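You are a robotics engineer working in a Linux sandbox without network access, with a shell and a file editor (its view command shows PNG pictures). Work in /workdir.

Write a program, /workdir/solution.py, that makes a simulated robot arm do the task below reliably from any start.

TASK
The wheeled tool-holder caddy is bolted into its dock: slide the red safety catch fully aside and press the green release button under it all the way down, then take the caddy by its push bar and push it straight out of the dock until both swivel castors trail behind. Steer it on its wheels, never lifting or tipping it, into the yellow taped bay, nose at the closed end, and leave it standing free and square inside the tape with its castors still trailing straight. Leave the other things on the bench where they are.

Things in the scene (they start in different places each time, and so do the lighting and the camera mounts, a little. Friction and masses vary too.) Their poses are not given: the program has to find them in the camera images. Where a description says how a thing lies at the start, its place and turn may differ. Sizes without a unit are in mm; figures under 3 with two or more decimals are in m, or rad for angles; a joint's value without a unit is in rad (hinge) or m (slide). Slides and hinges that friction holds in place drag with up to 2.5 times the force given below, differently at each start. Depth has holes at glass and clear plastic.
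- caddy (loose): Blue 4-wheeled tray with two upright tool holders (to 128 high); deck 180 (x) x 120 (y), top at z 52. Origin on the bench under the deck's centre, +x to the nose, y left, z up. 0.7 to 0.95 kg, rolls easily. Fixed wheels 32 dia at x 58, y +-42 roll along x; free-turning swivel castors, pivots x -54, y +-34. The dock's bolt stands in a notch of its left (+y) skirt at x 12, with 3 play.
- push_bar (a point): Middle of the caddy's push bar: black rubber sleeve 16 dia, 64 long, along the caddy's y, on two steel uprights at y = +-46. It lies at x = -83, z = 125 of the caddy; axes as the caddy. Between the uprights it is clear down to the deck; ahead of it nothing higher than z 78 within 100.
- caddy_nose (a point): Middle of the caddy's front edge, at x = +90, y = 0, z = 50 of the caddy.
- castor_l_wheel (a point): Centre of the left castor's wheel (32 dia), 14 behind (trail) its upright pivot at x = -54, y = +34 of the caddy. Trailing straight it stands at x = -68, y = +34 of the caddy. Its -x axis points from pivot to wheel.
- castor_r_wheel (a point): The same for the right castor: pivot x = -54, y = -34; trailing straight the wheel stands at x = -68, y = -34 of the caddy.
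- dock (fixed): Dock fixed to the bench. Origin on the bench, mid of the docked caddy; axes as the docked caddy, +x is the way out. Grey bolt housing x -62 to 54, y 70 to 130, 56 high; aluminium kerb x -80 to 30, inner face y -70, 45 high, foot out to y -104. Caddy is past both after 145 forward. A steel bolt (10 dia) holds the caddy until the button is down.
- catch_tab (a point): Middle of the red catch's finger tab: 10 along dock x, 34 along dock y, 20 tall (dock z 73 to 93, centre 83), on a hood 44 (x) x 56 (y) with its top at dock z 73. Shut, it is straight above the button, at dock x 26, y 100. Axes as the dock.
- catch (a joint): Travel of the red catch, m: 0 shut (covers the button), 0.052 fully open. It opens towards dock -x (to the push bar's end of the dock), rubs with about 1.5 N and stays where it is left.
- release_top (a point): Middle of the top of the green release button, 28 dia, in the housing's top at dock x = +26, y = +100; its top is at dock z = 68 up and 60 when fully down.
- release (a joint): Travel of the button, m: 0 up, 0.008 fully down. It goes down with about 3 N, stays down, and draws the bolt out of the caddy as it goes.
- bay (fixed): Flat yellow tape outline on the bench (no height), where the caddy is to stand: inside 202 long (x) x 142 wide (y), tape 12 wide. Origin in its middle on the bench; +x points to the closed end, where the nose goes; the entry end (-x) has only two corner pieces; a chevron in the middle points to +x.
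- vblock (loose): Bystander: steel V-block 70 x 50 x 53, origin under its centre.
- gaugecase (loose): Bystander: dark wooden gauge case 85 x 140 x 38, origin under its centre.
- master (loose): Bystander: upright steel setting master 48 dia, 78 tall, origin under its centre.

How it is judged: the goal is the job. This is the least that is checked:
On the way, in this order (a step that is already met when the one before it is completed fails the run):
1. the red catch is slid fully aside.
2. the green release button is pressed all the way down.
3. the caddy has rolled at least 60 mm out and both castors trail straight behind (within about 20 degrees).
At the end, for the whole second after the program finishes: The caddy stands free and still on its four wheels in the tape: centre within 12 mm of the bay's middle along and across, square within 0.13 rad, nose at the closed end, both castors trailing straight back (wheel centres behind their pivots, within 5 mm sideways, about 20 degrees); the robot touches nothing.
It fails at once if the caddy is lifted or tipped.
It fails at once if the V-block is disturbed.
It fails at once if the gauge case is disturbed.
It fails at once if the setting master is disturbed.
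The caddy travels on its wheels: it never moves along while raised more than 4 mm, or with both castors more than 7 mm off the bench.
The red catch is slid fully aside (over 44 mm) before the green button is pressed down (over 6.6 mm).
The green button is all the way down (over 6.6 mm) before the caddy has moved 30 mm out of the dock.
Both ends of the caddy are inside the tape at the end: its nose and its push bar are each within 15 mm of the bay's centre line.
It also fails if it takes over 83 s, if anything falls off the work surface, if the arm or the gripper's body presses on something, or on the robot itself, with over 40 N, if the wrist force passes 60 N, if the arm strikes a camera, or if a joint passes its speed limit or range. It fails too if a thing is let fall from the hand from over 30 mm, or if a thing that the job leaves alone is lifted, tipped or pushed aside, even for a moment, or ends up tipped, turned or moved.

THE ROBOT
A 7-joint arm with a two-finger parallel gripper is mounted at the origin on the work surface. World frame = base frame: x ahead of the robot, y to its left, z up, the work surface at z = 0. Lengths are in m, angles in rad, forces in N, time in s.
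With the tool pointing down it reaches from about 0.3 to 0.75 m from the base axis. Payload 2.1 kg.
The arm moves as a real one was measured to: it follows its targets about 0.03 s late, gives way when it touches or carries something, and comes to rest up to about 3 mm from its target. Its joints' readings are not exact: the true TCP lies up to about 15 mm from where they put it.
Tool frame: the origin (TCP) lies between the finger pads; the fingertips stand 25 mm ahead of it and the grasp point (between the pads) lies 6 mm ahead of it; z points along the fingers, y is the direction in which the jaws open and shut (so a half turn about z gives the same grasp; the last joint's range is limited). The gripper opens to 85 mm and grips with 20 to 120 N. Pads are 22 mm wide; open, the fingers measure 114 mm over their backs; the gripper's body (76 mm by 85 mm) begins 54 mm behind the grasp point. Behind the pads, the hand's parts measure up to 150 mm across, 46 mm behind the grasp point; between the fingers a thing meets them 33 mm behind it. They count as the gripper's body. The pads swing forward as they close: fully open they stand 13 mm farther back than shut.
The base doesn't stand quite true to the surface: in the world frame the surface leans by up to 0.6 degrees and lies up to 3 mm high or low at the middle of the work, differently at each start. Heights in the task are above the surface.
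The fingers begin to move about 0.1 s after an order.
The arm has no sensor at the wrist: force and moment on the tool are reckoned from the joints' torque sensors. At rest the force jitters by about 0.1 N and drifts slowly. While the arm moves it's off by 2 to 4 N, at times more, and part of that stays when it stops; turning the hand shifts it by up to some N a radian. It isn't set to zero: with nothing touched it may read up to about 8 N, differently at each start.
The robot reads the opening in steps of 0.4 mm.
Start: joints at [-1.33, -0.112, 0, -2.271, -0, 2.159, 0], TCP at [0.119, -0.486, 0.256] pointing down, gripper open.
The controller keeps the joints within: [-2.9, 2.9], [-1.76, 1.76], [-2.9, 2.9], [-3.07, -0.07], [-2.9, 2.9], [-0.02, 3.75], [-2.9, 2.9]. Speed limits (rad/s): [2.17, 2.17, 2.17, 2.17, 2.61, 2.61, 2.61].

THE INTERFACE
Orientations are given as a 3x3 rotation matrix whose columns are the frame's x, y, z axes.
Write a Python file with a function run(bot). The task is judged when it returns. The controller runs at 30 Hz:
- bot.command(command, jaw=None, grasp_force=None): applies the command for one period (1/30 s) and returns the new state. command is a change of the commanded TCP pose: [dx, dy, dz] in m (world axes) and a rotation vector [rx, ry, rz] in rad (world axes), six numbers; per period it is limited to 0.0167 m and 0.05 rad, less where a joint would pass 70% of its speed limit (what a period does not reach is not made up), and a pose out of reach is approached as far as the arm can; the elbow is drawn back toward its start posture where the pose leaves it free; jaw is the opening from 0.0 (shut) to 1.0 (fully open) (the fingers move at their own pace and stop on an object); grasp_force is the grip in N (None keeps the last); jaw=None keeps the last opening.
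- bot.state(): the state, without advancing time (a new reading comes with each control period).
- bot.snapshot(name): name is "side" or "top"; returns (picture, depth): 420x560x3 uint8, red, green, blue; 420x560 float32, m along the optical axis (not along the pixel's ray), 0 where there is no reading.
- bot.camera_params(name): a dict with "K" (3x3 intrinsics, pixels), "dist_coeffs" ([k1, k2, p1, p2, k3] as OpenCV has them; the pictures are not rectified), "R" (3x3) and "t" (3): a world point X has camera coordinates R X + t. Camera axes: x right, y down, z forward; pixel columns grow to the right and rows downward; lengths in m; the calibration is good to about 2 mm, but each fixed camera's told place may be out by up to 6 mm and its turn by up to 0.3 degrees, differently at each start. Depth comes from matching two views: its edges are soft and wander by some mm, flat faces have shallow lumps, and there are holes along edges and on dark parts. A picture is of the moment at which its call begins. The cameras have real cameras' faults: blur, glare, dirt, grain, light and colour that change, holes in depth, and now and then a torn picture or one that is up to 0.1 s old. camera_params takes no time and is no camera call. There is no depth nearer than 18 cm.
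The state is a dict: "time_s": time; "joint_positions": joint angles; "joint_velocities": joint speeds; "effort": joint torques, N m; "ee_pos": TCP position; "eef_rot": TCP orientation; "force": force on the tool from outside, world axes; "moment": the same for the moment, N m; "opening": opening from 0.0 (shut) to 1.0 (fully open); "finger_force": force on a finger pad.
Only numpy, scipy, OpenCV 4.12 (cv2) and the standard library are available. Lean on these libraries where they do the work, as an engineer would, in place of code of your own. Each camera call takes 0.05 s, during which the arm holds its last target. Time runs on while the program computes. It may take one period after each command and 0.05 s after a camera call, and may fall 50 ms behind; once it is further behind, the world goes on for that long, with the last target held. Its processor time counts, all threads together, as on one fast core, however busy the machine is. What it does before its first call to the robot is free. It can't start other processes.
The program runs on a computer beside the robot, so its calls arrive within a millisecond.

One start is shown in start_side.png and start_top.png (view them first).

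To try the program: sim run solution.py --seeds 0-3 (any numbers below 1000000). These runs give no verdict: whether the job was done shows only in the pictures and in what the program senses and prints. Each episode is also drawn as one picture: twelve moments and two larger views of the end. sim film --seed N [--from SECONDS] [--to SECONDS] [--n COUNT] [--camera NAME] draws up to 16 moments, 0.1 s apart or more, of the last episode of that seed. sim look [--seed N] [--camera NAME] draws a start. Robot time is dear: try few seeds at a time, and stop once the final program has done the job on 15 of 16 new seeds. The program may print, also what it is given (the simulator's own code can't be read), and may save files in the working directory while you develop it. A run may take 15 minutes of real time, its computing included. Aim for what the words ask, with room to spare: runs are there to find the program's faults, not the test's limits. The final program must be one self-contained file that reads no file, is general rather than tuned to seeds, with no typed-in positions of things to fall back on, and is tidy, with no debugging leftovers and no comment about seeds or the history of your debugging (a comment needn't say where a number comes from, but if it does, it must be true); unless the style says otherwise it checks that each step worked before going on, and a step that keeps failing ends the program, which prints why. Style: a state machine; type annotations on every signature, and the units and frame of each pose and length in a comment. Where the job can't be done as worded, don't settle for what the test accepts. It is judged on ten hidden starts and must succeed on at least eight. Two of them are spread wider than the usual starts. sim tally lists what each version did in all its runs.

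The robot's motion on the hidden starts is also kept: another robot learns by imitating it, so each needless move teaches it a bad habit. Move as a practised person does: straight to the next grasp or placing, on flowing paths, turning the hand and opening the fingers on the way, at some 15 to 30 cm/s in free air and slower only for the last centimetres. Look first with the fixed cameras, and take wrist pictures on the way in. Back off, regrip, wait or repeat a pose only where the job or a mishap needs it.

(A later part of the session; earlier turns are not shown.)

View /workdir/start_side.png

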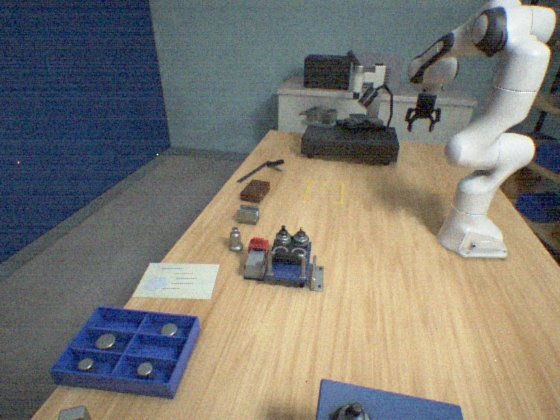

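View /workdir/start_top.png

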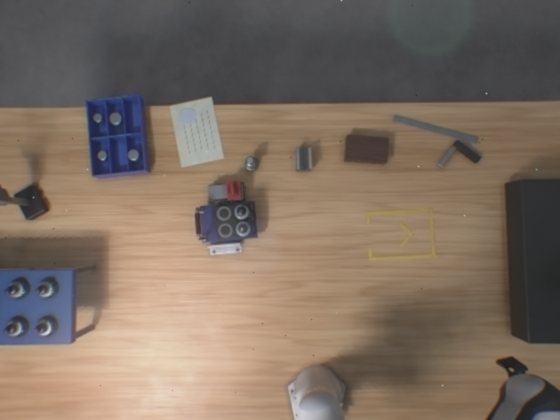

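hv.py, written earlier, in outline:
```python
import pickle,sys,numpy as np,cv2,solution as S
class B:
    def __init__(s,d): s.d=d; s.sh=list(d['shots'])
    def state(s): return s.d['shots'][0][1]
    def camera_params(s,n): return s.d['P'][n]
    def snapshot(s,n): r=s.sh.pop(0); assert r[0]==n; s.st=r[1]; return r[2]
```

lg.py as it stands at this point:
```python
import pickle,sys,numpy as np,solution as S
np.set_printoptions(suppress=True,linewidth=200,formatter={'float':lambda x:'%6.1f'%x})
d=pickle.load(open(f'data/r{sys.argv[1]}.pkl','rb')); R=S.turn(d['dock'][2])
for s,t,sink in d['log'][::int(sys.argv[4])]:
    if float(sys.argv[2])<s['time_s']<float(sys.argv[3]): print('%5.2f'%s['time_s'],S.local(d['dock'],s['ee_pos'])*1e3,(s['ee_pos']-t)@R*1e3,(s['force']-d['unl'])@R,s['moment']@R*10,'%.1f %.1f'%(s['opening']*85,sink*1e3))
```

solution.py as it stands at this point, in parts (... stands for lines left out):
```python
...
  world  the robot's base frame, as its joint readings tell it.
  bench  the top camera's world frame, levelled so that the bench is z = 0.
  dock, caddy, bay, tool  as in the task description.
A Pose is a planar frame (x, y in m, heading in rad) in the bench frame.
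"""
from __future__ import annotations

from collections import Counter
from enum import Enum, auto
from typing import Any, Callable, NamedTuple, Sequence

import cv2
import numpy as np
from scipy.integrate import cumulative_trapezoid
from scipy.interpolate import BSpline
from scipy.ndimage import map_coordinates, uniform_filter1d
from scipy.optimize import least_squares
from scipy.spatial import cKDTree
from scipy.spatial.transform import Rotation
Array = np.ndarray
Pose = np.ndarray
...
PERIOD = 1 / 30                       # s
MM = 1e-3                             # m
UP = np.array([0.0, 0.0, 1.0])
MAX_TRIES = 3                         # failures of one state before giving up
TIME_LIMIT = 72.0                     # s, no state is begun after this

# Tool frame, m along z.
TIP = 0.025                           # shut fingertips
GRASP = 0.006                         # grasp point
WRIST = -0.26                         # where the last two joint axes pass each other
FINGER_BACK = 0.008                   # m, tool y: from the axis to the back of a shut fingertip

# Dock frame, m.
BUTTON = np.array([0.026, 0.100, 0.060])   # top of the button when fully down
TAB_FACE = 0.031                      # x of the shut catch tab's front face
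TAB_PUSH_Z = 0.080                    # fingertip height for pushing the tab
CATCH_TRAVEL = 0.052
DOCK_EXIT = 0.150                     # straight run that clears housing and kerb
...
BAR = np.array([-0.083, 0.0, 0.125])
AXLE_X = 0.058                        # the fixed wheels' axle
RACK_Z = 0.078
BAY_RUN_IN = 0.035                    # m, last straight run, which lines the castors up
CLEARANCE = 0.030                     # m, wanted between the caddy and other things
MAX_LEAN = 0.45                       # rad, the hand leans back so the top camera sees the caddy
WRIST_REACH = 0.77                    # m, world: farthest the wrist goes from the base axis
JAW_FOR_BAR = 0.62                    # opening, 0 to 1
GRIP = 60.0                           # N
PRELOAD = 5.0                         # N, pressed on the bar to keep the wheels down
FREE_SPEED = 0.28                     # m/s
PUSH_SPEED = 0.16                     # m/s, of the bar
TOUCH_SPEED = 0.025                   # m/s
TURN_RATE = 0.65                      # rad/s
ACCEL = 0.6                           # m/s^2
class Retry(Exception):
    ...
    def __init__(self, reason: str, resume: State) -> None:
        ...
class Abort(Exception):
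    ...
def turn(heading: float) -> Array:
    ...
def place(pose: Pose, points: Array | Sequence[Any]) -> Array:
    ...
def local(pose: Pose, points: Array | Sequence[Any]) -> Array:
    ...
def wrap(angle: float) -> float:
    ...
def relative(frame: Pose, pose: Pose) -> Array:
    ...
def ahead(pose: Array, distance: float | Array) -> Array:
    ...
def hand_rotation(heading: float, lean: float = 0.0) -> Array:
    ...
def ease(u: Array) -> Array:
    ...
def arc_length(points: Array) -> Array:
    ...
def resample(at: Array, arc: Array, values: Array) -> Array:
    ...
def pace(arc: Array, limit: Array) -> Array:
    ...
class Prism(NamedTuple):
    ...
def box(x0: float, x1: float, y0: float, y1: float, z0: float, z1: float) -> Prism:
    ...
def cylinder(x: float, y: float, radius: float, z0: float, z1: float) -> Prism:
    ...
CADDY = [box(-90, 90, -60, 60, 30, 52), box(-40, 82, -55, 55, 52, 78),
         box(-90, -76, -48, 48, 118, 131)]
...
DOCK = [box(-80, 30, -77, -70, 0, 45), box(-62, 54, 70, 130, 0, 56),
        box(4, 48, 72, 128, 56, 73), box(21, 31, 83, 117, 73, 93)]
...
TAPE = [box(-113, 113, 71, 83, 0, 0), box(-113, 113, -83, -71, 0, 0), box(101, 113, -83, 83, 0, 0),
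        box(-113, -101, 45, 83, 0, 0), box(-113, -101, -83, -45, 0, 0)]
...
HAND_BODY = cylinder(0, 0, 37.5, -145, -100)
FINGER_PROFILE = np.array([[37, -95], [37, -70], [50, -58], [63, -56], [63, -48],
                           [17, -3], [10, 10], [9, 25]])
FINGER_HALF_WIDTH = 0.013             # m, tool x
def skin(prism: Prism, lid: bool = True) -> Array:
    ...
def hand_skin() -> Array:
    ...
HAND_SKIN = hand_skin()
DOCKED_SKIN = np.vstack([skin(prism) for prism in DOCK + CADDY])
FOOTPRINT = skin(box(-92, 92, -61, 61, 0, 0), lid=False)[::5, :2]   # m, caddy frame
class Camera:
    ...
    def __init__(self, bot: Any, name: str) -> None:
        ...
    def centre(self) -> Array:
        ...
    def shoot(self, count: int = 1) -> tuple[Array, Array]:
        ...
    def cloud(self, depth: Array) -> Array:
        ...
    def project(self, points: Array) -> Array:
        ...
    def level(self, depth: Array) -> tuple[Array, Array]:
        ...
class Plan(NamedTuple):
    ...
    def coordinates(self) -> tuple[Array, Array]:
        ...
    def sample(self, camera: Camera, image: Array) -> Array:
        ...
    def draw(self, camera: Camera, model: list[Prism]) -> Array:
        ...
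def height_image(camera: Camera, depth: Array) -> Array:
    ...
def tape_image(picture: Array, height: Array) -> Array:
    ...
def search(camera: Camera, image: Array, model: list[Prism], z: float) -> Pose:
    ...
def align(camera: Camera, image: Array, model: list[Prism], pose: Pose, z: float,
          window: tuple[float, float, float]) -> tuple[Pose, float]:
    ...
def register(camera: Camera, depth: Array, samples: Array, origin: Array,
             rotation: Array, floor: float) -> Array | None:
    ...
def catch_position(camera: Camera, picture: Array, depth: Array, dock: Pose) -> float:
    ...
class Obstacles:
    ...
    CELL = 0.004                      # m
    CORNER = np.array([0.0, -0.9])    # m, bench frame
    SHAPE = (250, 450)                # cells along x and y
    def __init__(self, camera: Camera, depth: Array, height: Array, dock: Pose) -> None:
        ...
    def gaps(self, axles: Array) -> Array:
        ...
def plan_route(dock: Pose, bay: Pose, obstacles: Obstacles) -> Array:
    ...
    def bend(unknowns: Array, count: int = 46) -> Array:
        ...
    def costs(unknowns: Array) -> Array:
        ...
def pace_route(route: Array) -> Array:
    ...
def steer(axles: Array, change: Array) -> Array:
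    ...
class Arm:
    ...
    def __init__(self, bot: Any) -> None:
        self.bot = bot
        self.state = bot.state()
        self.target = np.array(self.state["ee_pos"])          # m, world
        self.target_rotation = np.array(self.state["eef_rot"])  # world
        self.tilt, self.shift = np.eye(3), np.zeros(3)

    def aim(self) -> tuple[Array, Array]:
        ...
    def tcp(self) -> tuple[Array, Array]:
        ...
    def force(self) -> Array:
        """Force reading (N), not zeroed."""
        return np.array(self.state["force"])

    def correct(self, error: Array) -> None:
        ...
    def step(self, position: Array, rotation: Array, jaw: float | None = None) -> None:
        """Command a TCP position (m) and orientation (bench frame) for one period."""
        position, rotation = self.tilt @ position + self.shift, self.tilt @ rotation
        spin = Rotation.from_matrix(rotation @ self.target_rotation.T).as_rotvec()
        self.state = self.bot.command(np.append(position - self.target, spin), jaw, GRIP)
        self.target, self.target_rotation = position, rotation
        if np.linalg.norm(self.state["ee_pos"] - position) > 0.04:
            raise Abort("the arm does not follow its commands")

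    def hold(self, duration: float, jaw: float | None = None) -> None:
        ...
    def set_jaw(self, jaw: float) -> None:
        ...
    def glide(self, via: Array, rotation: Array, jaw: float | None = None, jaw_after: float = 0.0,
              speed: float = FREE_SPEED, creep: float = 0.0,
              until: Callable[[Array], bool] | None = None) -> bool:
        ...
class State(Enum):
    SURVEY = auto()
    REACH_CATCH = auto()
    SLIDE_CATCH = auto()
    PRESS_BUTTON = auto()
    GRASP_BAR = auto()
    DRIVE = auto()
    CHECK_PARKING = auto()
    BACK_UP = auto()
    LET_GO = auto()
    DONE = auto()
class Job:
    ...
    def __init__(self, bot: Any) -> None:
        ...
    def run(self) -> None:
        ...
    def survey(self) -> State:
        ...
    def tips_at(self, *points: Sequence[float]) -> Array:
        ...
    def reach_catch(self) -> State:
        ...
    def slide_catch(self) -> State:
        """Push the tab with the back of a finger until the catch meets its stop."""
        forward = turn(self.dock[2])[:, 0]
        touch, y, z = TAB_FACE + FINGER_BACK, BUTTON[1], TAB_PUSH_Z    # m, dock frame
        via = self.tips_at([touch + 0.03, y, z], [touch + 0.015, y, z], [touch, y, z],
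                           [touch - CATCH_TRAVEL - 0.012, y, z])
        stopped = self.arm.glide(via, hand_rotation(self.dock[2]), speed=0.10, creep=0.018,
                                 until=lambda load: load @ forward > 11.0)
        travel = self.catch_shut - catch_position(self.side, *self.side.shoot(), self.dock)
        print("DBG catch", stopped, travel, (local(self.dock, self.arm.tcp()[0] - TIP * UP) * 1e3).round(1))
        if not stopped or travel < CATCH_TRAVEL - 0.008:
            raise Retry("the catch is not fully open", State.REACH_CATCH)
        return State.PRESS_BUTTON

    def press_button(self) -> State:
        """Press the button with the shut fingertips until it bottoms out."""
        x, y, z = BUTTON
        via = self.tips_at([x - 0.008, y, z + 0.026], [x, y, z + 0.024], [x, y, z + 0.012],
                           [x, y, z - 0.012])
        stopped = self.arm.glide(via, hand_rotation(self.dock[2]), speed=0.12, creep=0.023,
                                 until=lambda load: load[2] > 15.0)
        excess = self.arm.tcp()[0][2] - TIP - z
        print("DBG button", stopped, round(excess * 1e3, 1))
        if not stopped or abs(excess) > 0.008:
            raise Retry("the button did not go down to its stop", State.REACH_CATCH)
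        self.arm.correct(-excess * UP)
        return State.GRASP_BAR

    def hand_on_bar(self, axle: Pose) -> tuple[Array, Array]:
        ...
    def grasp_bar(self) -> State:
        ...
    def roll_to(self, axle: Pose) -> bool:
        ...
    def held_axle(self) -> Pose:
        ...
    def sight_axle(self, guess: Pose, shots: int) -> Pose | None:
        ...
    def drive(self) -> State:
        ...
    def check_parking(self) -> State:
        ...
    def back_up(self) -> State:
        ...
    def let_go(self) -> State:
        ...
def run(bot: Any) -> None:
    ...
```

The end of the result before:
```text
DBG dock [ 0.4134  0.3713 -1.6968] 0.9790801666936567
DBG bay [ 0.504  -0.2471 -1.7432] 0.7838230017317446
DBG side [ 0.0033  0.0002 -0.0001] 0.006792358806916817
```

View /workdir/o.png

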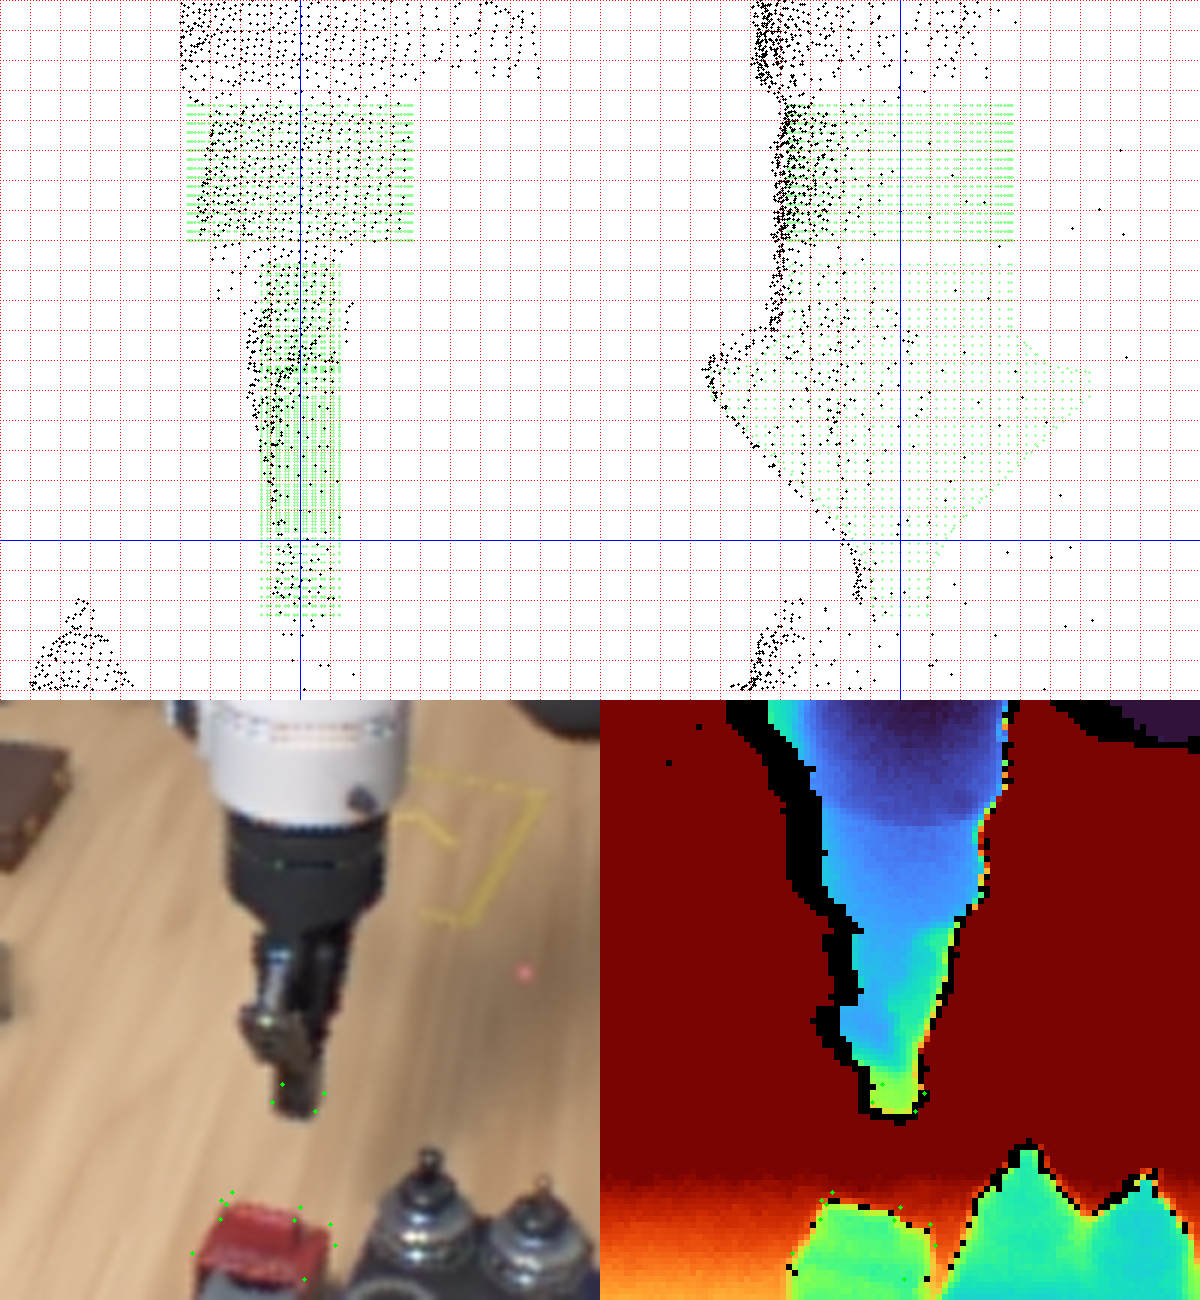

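```bash
cd /workdir; cat > hv2.py <<'E'
from hv import *
d,b,j=load(sys.argv[1])
row=[];row2=[]
for n,st,(I,D) in (d['shots'][3],d['shots'][7],d['shots'][9]):
    u,v=j.side.project(S.place(j.dock,[0,.1,.09])).astype(int); r=35
    a=cv2.resize(I[v-r:v+r,u-r:u+r,::-1],(560,560),interpolation=cv2.INTER_CUBIC)
    for pr in S.DOCK:
        cv2.polylines(a,[((j.side.project(S.place(j.dock,np.c_[pr.outline,np.full(4,pr.top)]))-[u-r,v-r]+.5)*8).astype(np.int32)],True,(0,255,0),1)
    row.append(a)
    X=S.local(j.dock,j.side.cloud(np.where(D>0,D,np.nan)).reshape(-1,3))*1e3; X=X[(abs(X[:,1]-100)<16)&(abs(X[:,0])<120)]
    a=np.full((800,560,3),255,np.uint8); a[::30,::3]=(0,0,255); a[::3,10::30]=(0,0,255); a[:,250]=(255,0,0); a[780]=(255,0,0)
    for q in X: cv2.circle(a,(int(250+q[0]*3),int(780-q[2]*3)),2,(0,0,0),-1)
    for pr in S.DOCK[1:]: cv2.rectangle(a,(int(250+pr.outline[0,0]*3e3),int(780-pr.top*3e3)),(int(250+pr.outline[1,0]*3e3),int(780-pr.bottom*3e3)),(0,200,0),1)
    j.arm.state=st; q=S.local(j.dock,j.arm.tcp()[0])*1e3; cv2.circle(a,(int(250+q[0]*3),int(780-(q[2]-25)*3)),5,(255,0,255),-1)
    row2.append(a)
cv2.imwrite('o.png',np.vstack([np.hstack(row),np.hstack(row2)]))
E
python3 hv2.py 0
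```

View /workdir/o.png

```text
DBG dock [ 0.4134  0.3713 -1.6968] 0.9790801666936567
DBG bay [ 0.504  -0.2471 -1.7432] 0.7838230017317446
DBG side [ 0.0033  0.0002 -0.0001] 0.006792358806916817
```

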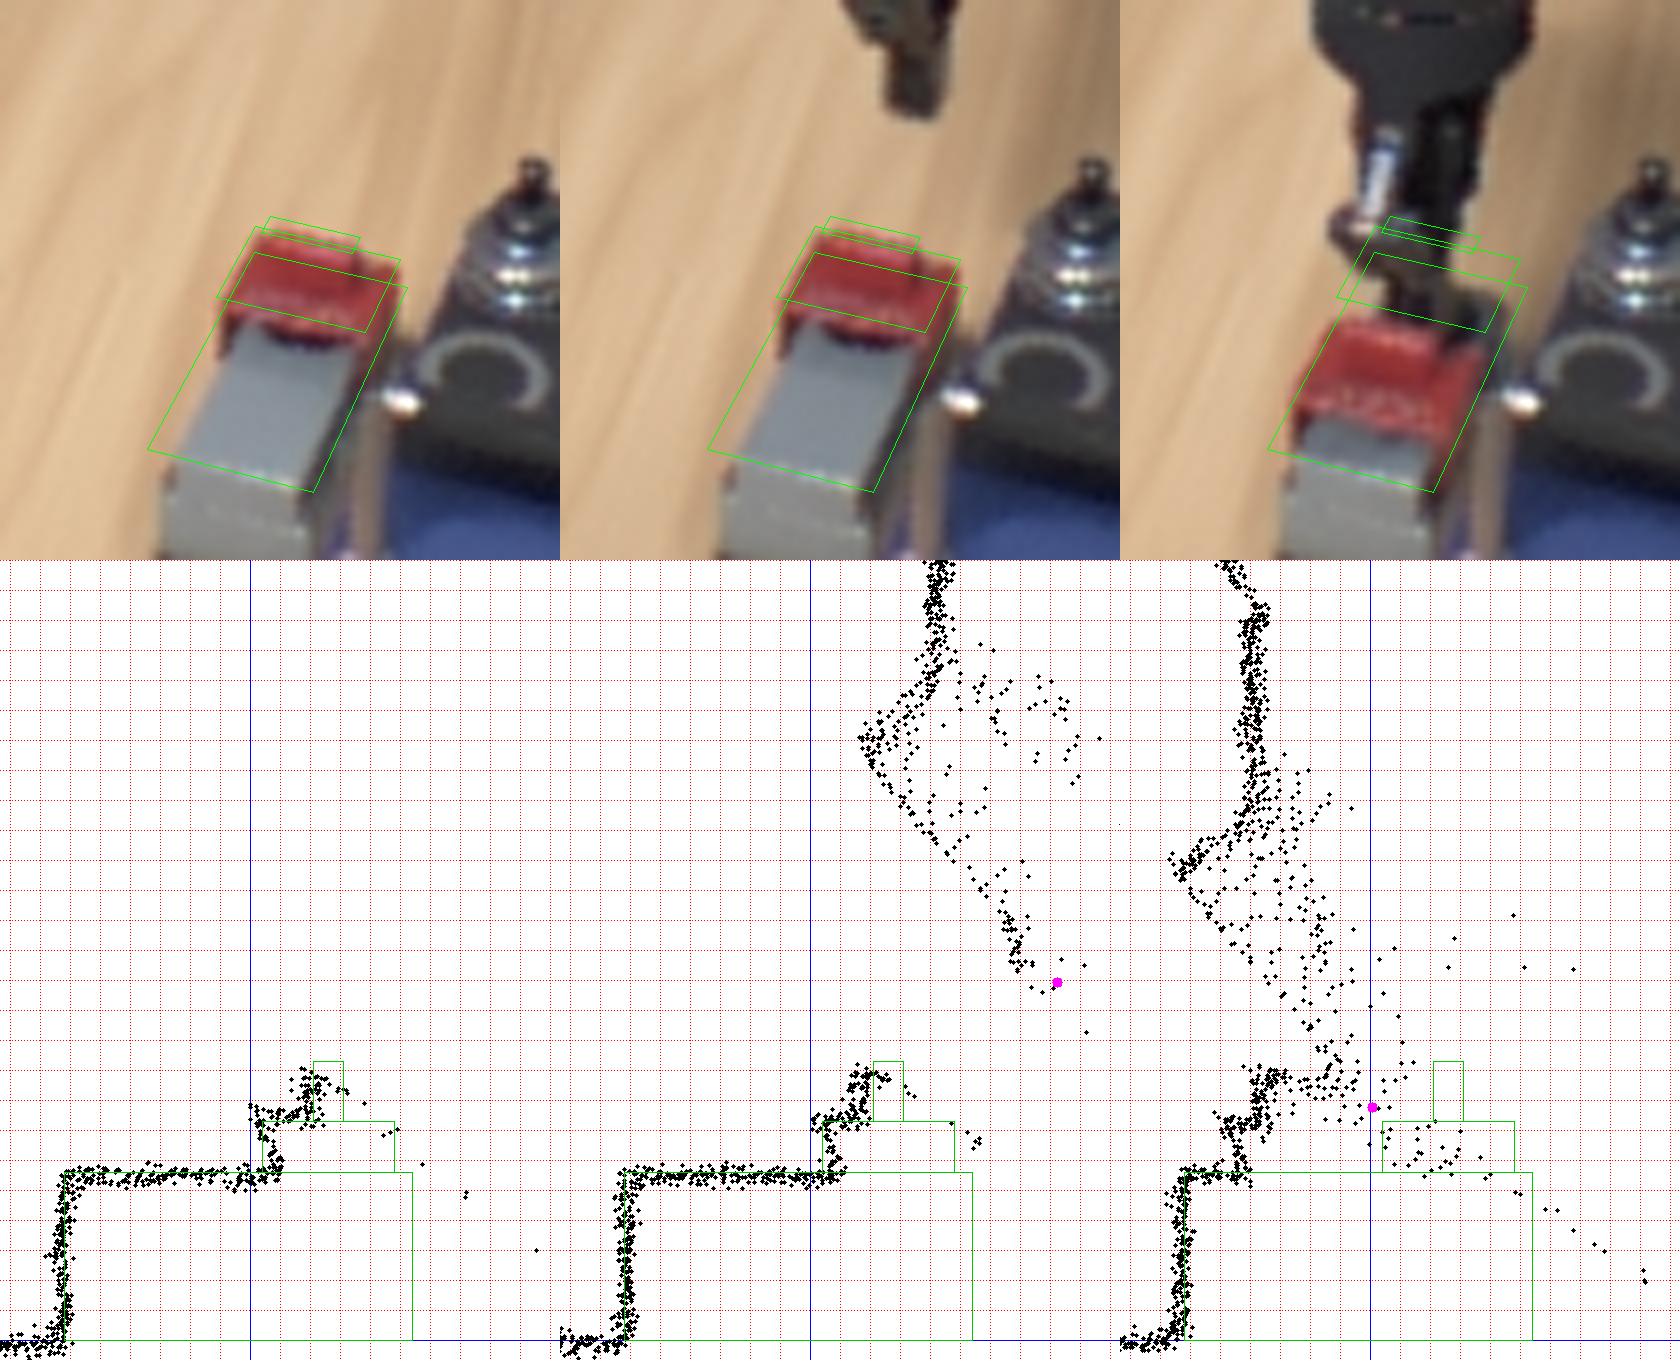

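```bash
cd /workdir; python3 - <<'E'
s=open('solution.py').read()
s=s.replace("from collections import Counter","from collections import Counter, deque")
s=s.replace("FINGER_BACK = 0.008                   # m, tool y: from the axis to the back of a shut fingertip","FINGER_BACK = 0.017                   # m, tool y: from the axis to where a shut finger meets the tab")
s=s.replace("""        self.tilt, self.shift = np.eye(3), np.zeros(3)
""","""        self.tilt, self.shift = np.eye(3), np.zeros(3)
        self.forces = deque([self.state["force"]], maxlen=3)  # N, world
""")
s=s.replace('''"""Force reading (N), not zeroed."""
        return np.array(self.state["force"])''','''"""Force reading (N, world), not zeroed, without the spikes of first contact."""
        return np.median(self.forces, axis=0)''')
s=s.replace("""        self.target, self.target_rotation = position, rotation
""","""        self.target, self.target_rotation = position, rotation
        self.forces.append(self.state["force"])
""")
s=s.replace("speed=0.12, creep=0.023","speed=0.12, creep=0.026").replace("speed=0.10, creep=0.018","speed=0.10, creep=0.02")
open('solution.py','w').write(s)
E
cat solution.py tail.txt > dev.py; sim run dev.py --seeds 2-2; python3 lg.py 1 5.3 7.6 1;  python3 lg.py 1 7.6 30 3
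```

```text
seed 2: ran (17.69 s, 0.12 s of it while the program computed)
  peaks (forces smoothed over 0.04 s; joint_speed as a share of its limit): {'wrist_N': 21.99, 'joint_speed': 0.35}
  printed:
    DBG dock [ 0.4132  0.3711 -1.6938] 0.9777338978826855
    DBG bay [ 0.504  -0.2471 -1.7446] 0.7919559803241883
    DBG side [ 0.0028  0.     -0.    ] 0.006720180724169132
    DBG hand [-3.5  2.6  2.2] 4.1333
    DBG catch True 0.04906051967885496 [-3.3 99.4 80.9]
    DBG button True 10.2
    PRESS_BUTTON: the button did not go down to its stop; trying again
    DBG hand [ 0.9  0.4 -1.6] 8.5667
    DBG catch True 0.04951669820729762 [ -2.6 100.1  80.5]
    DBG button True 8.7
    PRESS_BUTTON: the button did not go down to its stop; trying again
    DBG hand [-0.1 -0.3  0.8] 12.9667
    DBG catch True 0.05008488103514646 [ -2.8 100.3  80.5]
    DBG button True 9.5
    Stopped in PRESS_BUTTON: the button did not go down to its stop (3 tries)
    rec 1
seed 2 drawn, picture: /workdir/pics/film_13_2.png
1 run
 5.32 [  36.9   96.1  104.1] [   7.1   -0.9    0.8] [   4.3   -1.7   -1.5] [  -3.5   -6.7   -0.2] -0.0 0.0
 5.35 [  33.2   96.1  104.2] [   6.7   -1.0    0.8] [   3.8   -3.9   -0.4] [  -1.5   -7.5   -2.0] -0.0 0.0
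 5.38 [  29.6   96.1  104.2] [   6.4   -1.0    0.9] [   4.4   -1.9   -3.1] [  -2.3   -4.8   -0.4] -0.0 0.0
 5.42 [  26.1   96.1  104.3] [   6.2   -1.0    0.9] [   2.5   -2.1   -0.3] [  -2.6   -7.5   -0.6] -0.0 0.0
 5.45 [  22.7   96.1  104.3] [   5.9   -1.0    0.9] [   3.9   -1.4   -2.9] [  -2.5   -4.9   -0.1] -0.0 0.0
 5.48 [  19.5   96.0  104.4] [   5.6   -1.0    1.0] [   3.5   -2.2   -0.6] [  -3.1   -6.4   -0.5] -0.0 0.0
 5.52 [  16.5   96.0  104.5] [   5.1   -1.0    1.0] [   2.3   -2.4   -1.0] [  -3.1   -6.1   -0.7] -0.0 0.0
 5.55 [  13.8   96.0  104.5] [   4.4   -1.0    1.0] [   4.0   -1.6   -0.1] [  -3.9   -5.8    0.1] -0.0 0.0
 5.58 [  11.7   96.1  104.5] [   3.8   -1.0    1.1] [   2.7   -3.1   -1.1] [  -3.7   -4.8   -0.8] -0.0 0.0
 5.62 [  10.0   96.1  104.6] [   3.2   -1.0    1.1] [   3.3   -1.9   -0.4] [  -4.4   -4.9    0.1] -0.0 0.0
 5.65 [   8.8   96.1  104.6] [   3.0   -1.0    1.1] [   2.7   -1.7   -0.6] [  -4.2   -5.6    0.2] -0.0 0.0
 5.68 [   8.2   96.1  104.5] [   3.2   -1.0    1.0] [   4.0   -1.8   -0.8] [  -4.3   -5.2    0.1] -0.0 0.0
 5.72 [   7.7   96.2  104.5] [   3.6   -0.9    0.9] [   4.4   -1.5   -0.5] [  -4.4   -5.8    0.5] -0.0 0.0
 5.75 [   7.4   96.3  104.4] [   4.1   -0.8    0.8] [   4.8   -2.2   -1.0] [  -4.3   -5.8    0.1] -0.0 0.0
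 5.78 [   7.0   96.4  104.3] [   4.6   -0.7    0.7] [   3.9   -2.0    0.8] [  -4.6   -7.6    0.1] -0.0 0.0
 5.82 [   6.4   96.4  104.2] [   4.8   -0.7    0.7] [   4.7   -2.5    0.0] [  -4.2   -7.1   -0.4] -0.0 0.0
 5.85 [   5.7   96.4  104.2] [   4.9   -0.6    0.7] [   4.2   -2.1   -0.6] [  -4.3   -6.9   -0.1] -0.0 0.0
 5.88 [   4.7   96.4  104.2] [   4.8   -0.7    0.7] [   3.9   -2.1   -1.5] [  -3.3   -6.1   -0.3] -0.0 0.0
 5.92 [   3.7   96.4  104.3] [   4.6   -0.7    0.7] [   2.4   -3.5   -1.4] [  -2.7   -6.7   -1.4] -0.0 0.0
 5.95 [   2.7   96.4  104.3] [   4.4   -0.7    0.7] [   2.8   -1.3   -1.8] [  -3.7   -5.8    0.5] -0.0 0.0
 5.98 [   2.0   96.4  104.3] [   4.5   -0.7    0.7] [   7.8   -2.1    0.8] [  -2.8  -19.3    0.0] -0.0 0.0
 6.02 [   2.1   96.4  104.3] [   5.5   -0.6    0.7] [   3.4   -2.4   -2.3] [  -5.1   -7.5   -0.3] -0.0 0.0
 6.05 [   1.9   96.4  104.3] [   6.1   -0.7    0.7] [   6.3   -2.4   -0.2] [  -3.2  -16.9   -0.2] -0.0 0.0
 6.08 [   1.8   96.5  104.3] [   6.8   -0.6    0.7] [   5.7   -2.7   -0.5] [  -6.7  -17.0    0.1] -0.0 0.0
 6.12 [   1.7   96.5  104.4] [   7.6   -0.6    0.8] [   7.0   -2.3   -0.5] [  -5.1  -19.5    0.3] -0.0 0.0
 6.15 [   1.6   96.5  104.4] [   8.3   -0.6    0.8] [   8.4   -2.2    0.5] [  -6.7  -22.6    0.7] -0.0 0.0
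 6.18 [   1.5   96.5  104.4] [   9.0   -0.6    0.8] [   9.0   -2.6    0.2] [  -6.7  -24.4    0.5] -0.0 0.0
 6.22 [   1.4   96.5  104.4] [   9.7   -0.6    0.8] [  10.7   -1.7    0.9] [  -6.8  -27.3    1.2] -0.0 0.0
 6.25 [   1.2   96.5  104.4] [  10.4   -0.6    0.8] [  11.9   -1.4    1.1] [  -8.3  -29.5    1.6] -0.0 0.0
 6.28 [   1.1   96.5  104.5] [  10.9   -0.6    0.8] [  13.5   -1.6    0.4] [  -7.8  -30.9    1.5] -0.0 0.0
 6.37 [   1.0   96.5  104.5] [  10.7   -0.6    0.9] [  14.1   -1.3    0.4] [  -8.5  -30.8    2.0] -0.0 0.0
 6.40 [   1.1   96.5  104.5] [  10.5   -0.6    0.8] [  13.8   -1.8    1.6] [  -9.1  -30.8    1.9] -0.0 0.0
 6.43 [   1.1   96.6  104.4] [   9.9   -0.5    0.6] [  13.3   -2.6    2.4] [ -10.3  -30.1    1.6] -0.0 0.0
 6.47 [   1.2   96.6  104.4] [   8.9   -0.5    0.4] [  12.5   -4.2    1.7] [ -10.6  -27.6    0.6] -0.0 0.0
 6.50 [   1.3   96.6  104.5] [   7.4   -0.5    0.2] [  11.2   -4.3   -0.2] [  -9.6  -22.3    0.2] -0.0 0.0
 6.53 [   1.5   96.6  104.5] [   5.4   -0.4   -0.2] [   8.2   -3.1   -1.3] [  -8.5  -15.9    0.5] -0.0 0.0
 6.57 [   1.8   96.6  104.5] [   2.8   -0.4   -0.7] [   4.3   -3.3   -3.1] [  -7.1   -7.5   -0.0] -0.0 0.0
 6.60 [   2.2   96.7  104.5] [  -0.2   -0.3   -1.2] [   0.3   -2.7   -4.6] [  -1.5    1.5   -1.0] -0.0 0.0
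 6.63 [   2.9   97.4  104.7] [  -3.2    0.3   -1.5] [  -1.9   -1.7   -2.9] [   0.4    3.6   -1.0] -0.0 0.0
 6.67 [   4.9   98.1  105.2] [  -5.1    1.0   -1.6] [  -2.9   -0.5   -4.4] [   0.9    5.2   -0.4] -0.0 0.0
 6.70 [   8.5   98.5  105.6] [  -5.4    1.4   -1.6] [  -2.7    0.5   -4.5] [   0.4    4.2    0.2] 0.0 0.0
 6.73 [  13.2   98.5  106.2] [  -4.4    1.4   -1.4] [  -2.1    0.5   -4.3] [  -0.2    2.5    0.4] 0.0 0.0
 6.77 [  18.3   98.4  106.8] [  -2.8    1.4   -0.9] [  -1.9    0.8   -4.7] [  -0.3    1.4    0.6] 0.0 0.0
 6.80 [  23.0   98.5  107.4] [  -1.1    1.4   -0.1] [  -0.8    0.4   -4.2] [  -0.1    1.0    0.2] 0.0 0.0
 6.83 [  27.0   98.7  107.9] [   0.3    1.6    1.3] [  -0.2   -0.9   -2.6] [   0.5    0.1   -0.9] 0.0 0.0
 6.87 [  30.2   98.8  107.8] [   1.7    1.7    3.1] [  -1.7   -0.5   -1.7] [   0.6   -1.2   -0.9] 0.0 0.0
 6.90 [  32.3   98.7  106.9] [   3.0    1.6    4.3] [  -0.0   -1.1   -3.1] [   1.1    0.4   -1.2] 0.0 0.0
 6.93 [  33.3   98.3  105.1] [   3.7    1.2    4.5] [  -1.0   -0.6   -1.7] [   0.9   -0.9   -1.0] 0.0 0.0
 6.97 [  33.6   97.7  102.7] [   3.7    0.6    3.9] [   0.2    0.4   -1.5] [  -0.2   -0.5    0.1] 0.0 0.0
 7.00 [  33.1   97.4  100.2] [   3.1    0.3    2.8] [   4.3   -0.6    4.0] [   2.0   -7.9   -1.7] -0.0 0.0
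 7.03 [  32.7   97.4   98.2] [   2.6    0.3    1.8] [   0.8   -1.2   -0.5] [   1.4   -4.3   -0.9] -0.0 0.0
 7.07 [  32.7   97.4   96.5] [   2.6    0.3    1.0] [   1.4   -0.8   -1.6] [   1.7   -0.7   -1.0] -0.0 0.0
 7.10 [  32.6   97.4   95.3] [   2.5    0.3    0.6] [   1.4   -1.3   -0.7] [   1.5   -2.1   -1.2] -0.0 0.0
 7.13 [  32.6   97.4   94.6] [   2.5    0.3    0.8] [  -0.3   -0.6    0.1] [   0.2   -2.8   -0.6] -0.0 0.0
 7.17 [  32.6   97.4   94.2] [   2.4    0.3    1.2] [   0.1   -0.8    0.7] [   0.5   -3.4   -0.6] -0.0 0.0
 7.20 [  32.6   97.4   94.0] [   2.4    0.3    1.9] [  -0.4   -2.6    1.1] [   0.7   -3.2   -2.2] -0.0 0.0
 7.23 [  32.6   97.4   93.8] [   2.4    0.3    2.5] [   1.0   -3.3    4.7] [  -2.4   -5.2   -1.8] -0.0 0.0
 7.27 [  32.6   97.4   93.8] [   2.4    0.2    3.3] [   1.0   -3.9    6.5] [  -2.6   -6.6   -1.9] -0.0 0.0
 7.30 [  32.6   97.4   93.8] [   2.4    0.2    4.1] [   1.4   -3.8    7.9] [  -3.7   -6.8   -1.6] -0.0 0.0
 7.33 [  32.6   97.3   93.7] [   2.4    0.2    4.9] [   1.3   -4.3    8.9] [  -4.7   -7.1   -1.7] -0.0 0.0
 7.37 [  32.6   97.3   93.7] [   2.4    0.2    5.7] [   1.2   -4.7   10.7] [  -5.9   -8.5   -1.7] -0.0 0.0
 7.40 [  32.6   97.3   93.6] [   2.4    0.2    6.5] [   1.5   -5.1   12.5] [  -7.0   -9.5   -1.7] -0.0 0.0
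 7.43 [  32.6   97.3   93.6] [   2.4    0.2    7.3] [   2.0   -5.2   14.3] [  -8.4  -10.4   -1.5] -0.0 0.0
 7.47 [  32.6   97.3   93.5] [   2.4    0.1    8.1] [   2.1   -5.9   15.6] [  -9.4  -10.9   -1.5] -0.0 0.0
 7.50 [  32.6   97.3   93.5] [   2.4    0.1    8.9] [   2.6   -6.5   17.3] [ -10.3  -11.8   -1.8] -0.0 0.0
 7.53 [  32.6   97.3   93.5] [   2.4    0.1    9.7] [   3.2   -6.5   19.0] [ -11.6  -12.6   -1.7] -0.0 0.0
 7.57 [  32.6   97.3   93.5] [   2.4    0.1    9.6] [   3.5   -7.6   19.8] [ -12.8  -14.1   -2.0] 0.0 0.0
 7.70 [  32.6   97.4   93.7] [   1.8    0.2    6.2] [   2.2   -5.6   11.5] [  -9.1   -8.5   -1.6] -0.0 0.0
 7.80 [  32.6   97.5   94.2] [   0.1    0.4   -2.1] [  -2.3   -2.1   -4.2] [   0.7    1.9   -1.5] -0.0 0.0
 7.90 [  34.3   99.2  100.7] [  -2.3    2.1  -10.0] [  -0.3   -1.5   -8.4] [   0.9    4.7   -1.0] 0.0 0.0
 8.00 [  40.7   99.9  120.7] [  -4.5    2.9   -7.5] [  -1.9    0.6   -6.1] [   0.4    4.6    0.3] 0.0 0.0
 8.10 [  53.4   99.0  142.5] [  -5.5    2.0    1.9] [  -1.3   -0.1   -2.0] [   0.3    4.1   -0.1] 0.0 0.0
 8.20 [  70.9   98.1  149.6] [  -2.1    1.2    5.4] [  -2.6    0.3   -2.4] [   0.1    1.3   -0.1] 0.0 0.0
 8.30 [  84.1   98.0  144.4] [   2.1    1.1    0.8] [  -2.3   -0.5   -4.6] [   0.4   -0.9   -0.8] 0.0 0.0
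 8.40 [  87.8   98.2  140.7] [   2.4    1.2   -2.2] [  -1.1    0.1   -3.0] [   0.0   -0.7   -0.1] 0.0 0.0
 8.50 [  86.8   97.9  141.8] [   1.1    0.9   -1.1] [   0.3    0.6   -3.7] [  -0.1    2.5    0.4] 0.0 0.0
 8.75 [  86.8   97.9  142.7] [   1.2    0.9   -0.1] [   0.3   -0.5   -4.9] [   0.4    3.1   -0.3] 0.0 0.0
 8.85 [  86.9   97.6  142.4] [   1.5    0.7    1.6] [  -0.6   -0.1   -2.8] [   0.3    1.4   -0.3] 0.0 0.0
 8.95 [  87.0   96.5  139.2] [   2.3   -0.3    5.0] [  -1.5   -0.5   -3.1] [   0.2    1.4   -0.6] 0.0 0.0
 9.05 [  85.5   96.3  129.7] [   2.6   -0.5    5.0] [  -0.6    0.4   -0.8] [  -0.2   -0.1    0.2] 0.0 0.0
 9.15 [  83.3   96.1  117.1] [   3.1   -0.7    2.0] [   0.3    0.5   -3.4] [  -0.0    1.2    0.2] 0.0 0.0
 9.25 [  79.5   95.7  107.4] [   4.4   -1.0    0.6] [   0.2    0.6   -4.2] [  -0.3    0.8    0.4] 0.0 0.0
 9.35 [  71.5   95.7  103.0] [   5.6   -0.9   -1.6] [   0.6   -0.6   -2.5] [  -0.5   -1.1   -0.4] 0.0 0.0
 9.45 [  59.5   96.2  104.2] [   3.6   -0.5   -0.5] [   1.8   -0.8   -2.4] [   0.6    2.3   -0.3] 0.0 0.0
 9.55 [  49.2   95.5  105.9] [   3.3   -1.1    1.1] [  -0.1   -1.1   -2.6] [   0.1    1.9   -0.6] 0.0 0.0
 9.65 [  39.9   95.8  105.7] [   4.0   -0.9    0.8] [   1.1    0.8   -2.2] [  -0.4    1.3    0.9] 0.0 0.0
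 9.75 [  30.3   96.1  104.9] [   4.4   -0.5   -0.1] [   0.6   -1.5   -2.2] [   0.5    0.8   -1.0] 0.0 0.0
 9.85 [  20.0   96.0  105.0] [   3.9   -0.6   -0.0] [   1.3   -0.2   -5.1] [   0.2    3.8    0.0] 0.0 0.0
 9.95 [  10.8   95.8  105.4] [   2.1   -0.8    0.4] [  -1.0   -0.3   -3.1] [  -0.0    2.5   -0.1] 0.0 0.0
10.05 [   5.6   95.8  105.3] [   0.6   -0.9    0.2] [  -0.7   -0.2   -3.4] [   0.0    2.8   -0.2] 0.0 0.0
10.15 [   4.2   96.3  105.2] [   1.7   -0.4    0.0] [   1.6   -0.4   -5.3] [   0.5    3.8   -0.2] 0.0 0.0
10.25 [   2.6   96.6  105.5] [   2.6   -0.0    0.3] [   2.5   -0.9   -4.8] [   0.8    3.4   -0.7] 0.0 0.0
10.35 [   1.7   96.6  105.5] [   4.2   -0.1    0.3] [   4.7    0.0   -3.2] [   1.7  -10.8    0.0] -0.0 0.0
10.45 [   1.5   96.7  105.5] [   6.5    0.0    0.3] [   7.4   -0.7   -2.2] [  -1.8  -15.4    0.4] -0.0 0.0
10.55 [   1.1   96.7  105.6] [   8.6    0.1    0.4] [  11.0   -1.8   -1.0] [  -1.9  -23.4   -0.2] -0.0 0.0
10.70 [   0.8   96.8  105.7] [   9.9    0.1    0.4] [  11.3   -0.5   -0.5] [  -3.4  -30.0    0.9] -0.0 0.0
10.80 [   1.0   96.8  105.6] [   8.1    0.2    0.0] [  10.1   -1.9    0.1] [  -7.1  -25.4    1.0] -0.0 0.0
10.90 [   1.5   96.8  105.7] [   1.9    0.2   -1.1] [   3.1   -0.1   -4.8] [  -3.6   -4.3    0.9] -0.0 0.0
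11.00 [   4.9   97.5  106.6] [  -5.7    0.9   -1.9] [  -2.4   -0.4   -4.4] [   0.5    5.4   -0.1] -0.0 0.0
11.10 [  18.8   97.8  108.7] [  -2.6    1.1   -0.5] [  -1.8   -0.7   -3.4] [  -0.1    0.7   -0.5] 0.0 0.0
11.20 [  30.6   98.5  109.4] [   2.6    1.9    3.9] [  -0.5   -0.7   -1.9] [   1.1   -0.7   -1.1] 0.0 0.0
11.30 [  32.9   97.2  103.4] [   3.9    0.5    3.5] [   0.1    0.8   -1.8] [  -0.5   -0.2    0.7] 0.0 0.0
11.40 [  30.8   95.8   96.1] [   1.6   -0.9   -0.7] [  -1.7   -1.2   -3.0] [  -0.0    0.7   -0.7] 0.0 0.0
11.50 [  30.2   96.0   94.4] [   1.0   -0.7    0.1] [   1.2   -0.8   -2.6] [  -1.2    1.8    0.0] 0.0 0.0
11.60 [  31.1   96.8   94.0] [   1.8    0.1    2.3] [  -1.7   -1.9   -1.3] [  -0.9    3.1   -1.0] 0.0 0.0
11.70 [  31.0   96.8   93.9] [   1.6    0.1    4.6] [   1.6   -2.0    5.1] [  -4.8   -3.0   -0.2] -0.0 0.0
11.80 [  31.0   96.8   93.8] [   1.7    0.1    7.0] [   1.5   -2.5    9.8] [  -7.6   -4.8    0.2] -0.0 0.0
11.90 [  31.0   96.7   93.6] [   1.7    0.0    9.4] [   2.7   -3.4   14.9] [ -10.1   -7.7    0.1] -0.0 0.0
12.00 [  31.0   96.7   93.6] [   1.7    0.0    9.8] [   3.1   -3.6   16.9] [ -11.7   -8.5    0.5] -0.0 0.0
12.10 [  31.0   96.8   93.7] [   1.1    0.1    6.6] [   2.2   -3.2   11.5] [ -10.2   -5.6    0.2] -0.0 0.0
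12.20 [  31.1   97.0   94.2] [  -0.5    0.3   -1.7] [  -1.1   -0.0   -4.2] [  -0.3    3.1    0.3] -0.0 0.0
12.30 [  33.3   98.6  100.3] [  -2.1    2.0  -10.1] [  -2.6    0.1   -7.3] [   0.2    2.7   -0.1] 0.0 0.0
12.40 [  39.3   99.4  120.4] [  -4.4    2.8   -7.9] [  -2.6    0.1   -5.7] [   0.4    4.1   -0.1] 0.0 0.0
12.50 [  51.6   98.6  143.0] [  -5.5    2.1    1.5] [  -2.2    2.4   -2.4] [  -0.8    3.8    1.7] 0.0 0.0
12.60 [  69.0   97.8  151.2] [  -2.3    1.3    5.5] [  -1.3   -0.7   -1.8] [   0.5    1.3   -0.5] 0.0 0.0
12.70 [  82.7   97.5  146.4] [   2.0    1.0    1.2] [   0.9   -1.3   -3.5] [   0.4   -0.4   -1.3] 0.0 0.0
12.80 [  86.8   97.7  142.4] [   2.4    1.2   -2.2] [  -0.4   -1.2   -4.3] [   0.7    0.4   -1.1] 0.0 0.0
12.90 [  86.2   97.5  143.3] [   1.4    1.0   -1.2] [  -0.8   -0.3   -3.9] [   0.3    2.3   -0.4] 0.0 0.0
13.15 [  86.0   97.4  144.3] [   1.2    0.9   -0.1] [  -0.4    0.2   -3.9] [   0.1    1.9    0.0] 0.0 0.0
13.25 [  86.1   97.2  144.0] [   1.5    0.7    1.6] [  -0.9   -0.1   -2.5] [   0.2    1.6   -0.1] 0.0 0.0
13.35 [  86.6   96.5  140.8] [   2.6   -0.1    5.0] [   0.4    0.4   -2.1] [  -0.5    1.6    0.4] 0.0 0.0
13.45 [  85.9   96.6  131.3] [   3.1   -0.1    5.0] [  -0.6   -1.8   -1.3] [   0.7    0.2   -1.3] 0.0 0.0
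13.55 [  84.0   96.7  118.6] [   3.4   -0.2    2.1] [  -0.7   -0.2   -2.6] [   0.2    0.4   -0.2] 0.0 0.0
13.65 [  81.0   96.5  108.6] [   4.5   -0.5    1.0] [  -0.9    1.2   -3.7] [  -0.6    0.5    0.9] 0.0 0.0
13.75 [  74.4   96.5  102.9] [   6.4   -0.5   -0.9] [   0.9    0.2   -4.3] [  -0.1    0.7    0.3] 0.0 0.0
13.85 [  62.7   97.0  102.8] [   4.6   -0.0   -1.1] [   1.4    0.1   -3.4] [   0.4    2.3    0.1] 0.0 0.0
13.95 [  51.5   96.2  104.8] [   3.4   -0.8    0.8] [  -0.2   -0.7   -3.0] [   0.1    2.2   -0.5] 0.0 0.0
14.05 [  42.1   96.1  105.1] [   4.0   -0.9    1.0] [  -0.1    0.6   -4.5] [   0.1    2.7    0.3] 0.0 0.0
14.15 [  32.6   96.5  104.3] [   4.5   -0.5    0.1] [   1.3    1.4   -3.4] [  -0.3    1.9    1.0] 0.0 0.0
14.25 [  22.3   96.5  104.1] [   4.2   -0.5   -0.1] [   2.1    0.7   -3.5] [  -0.2    2.6    0.5] 0.0 0.0
14.35 [  12.6   96.3  104.6] [   2.7   -0.7    0.3] [   2.1   -0.8   -3.8] [   0.4    3.8   -0.4] 0.0 0.0
14.45 [   6.6   96.3  104.6] [   0.9   -0.7    0.2] [   0.2   -0.8   -4.3] [   0.2    4.0   -0.3] 0.0 0.0
14.55 [   4.9   96.8  104.4] [   1.7   -0.1    0.0] [   0.3   -0.7   -3.6] [   0.4    2.0   -0.5] 0.0 0.0
14.65 [   3.5   97.3  104.6] [   2.9    0.3    0.2] [   0.9    1.1   -3.3] [  -0.1    1.5    0.7] 0.0 0.0
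14.75 [   1.9   97.2  104.7] [   3.7    0.2    0.3] [   2.1   -0.0   -4.5] [  -0.5   -1.5   -0.0] -0.0 0.0
14.85 [   1.5   97.2  104.8] [   5.9    0.2    0.4] [   6.3   -1.3   -2.8] [   0.1  -12.6   -0.5] -0.0 0.0
14.95 [   1.2   97.3  104.8] [   8.0    0.3    0.4] [   8.9   -0.8   -1.7] [  -0.9  -21.3    0.1] -0.0 0.0
15.05 [   0.9   97.3  104.9] [  10.2    0.3    0.4] [  10.6   -2.2   -0.0] [  -1.4  -30.3   -0.7] -0.0 0.0
15.20 [   0.8   97.4  104.9] [   9.2    0.4    0.3] [  10.7   -4.3   -0.2] [  -3.1  -28.6   -1.4] -0.0 0.0
15.30 [   1.2   97.4  104.9] [   4.7    0.4   -0.6] [   4.3   -2.9   -3.2] [  -3.2  -13.2   -0.7] -0.0 0.0
15.40 [   2.6   97.6  105.2] [  -3.9    0.6   -1.9] [  -1.8    1.0   -2.4] [  -0.5    3.6    1.0] -0.0 0.0
15.50 [  13.4   97.9  107.2] [  -4.6    0.9   -1.3] [  -3.2   -1.5   -5.4] [   0.3    3.3   -0.9] 0.0 0.0
15.60 [  27.6   98.8  109.0] [   0.9    1.8    2.0] [  -1.8    0.4   -2.6] [   0.3   -0.9   -0.2] 0.0 0.0
15.70 [  33.2   98.3  105.4] [   4.2    1.3    4.5] [   1.5    0.6   -1.3] [   0.5   -0.7   -0.0] 0.0 0.0
15.80 [  31.8   96.6   97.5] [   2.5   -0.4    0.6] [  -1.8   -0.7   -4.0] [  -0.1    1.5   -0.5] 0.0 0.0
15.90 [  30.6   96.5   94.5] [   1.2   -0.5    0.1] [  -1.6   -0.8   -1.0] [   0.3   -0.1   -0.6] 0.0 0.0
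16.00 [  30.8   97.0   94.3] [   1.4    0.0    2.5] [   0.2   -1.0    0.0] [   0.6   -0.1   -0.8] 0.0 0.0
16.10 [  30.7   97.2   93.9] [   1.3    0.1    4.5] [   0.7   -3.4    6.7] [  -4.7   -4.0   -1.2] -0.0 0.0
16.20 [  30.8   97.1   93.8] [   1.3    0.1    6.9] [   1.2   -3.5   10.9] [  -6.6   -5.0   -0.7] -0.0 0.0
16.30 [  30.8   97.1   93.7] [   1.4    0.0    9.3] [   2.4   -4.1   15.2] [  -9.6   -6.8   -0.3] 0.0 0.0
```

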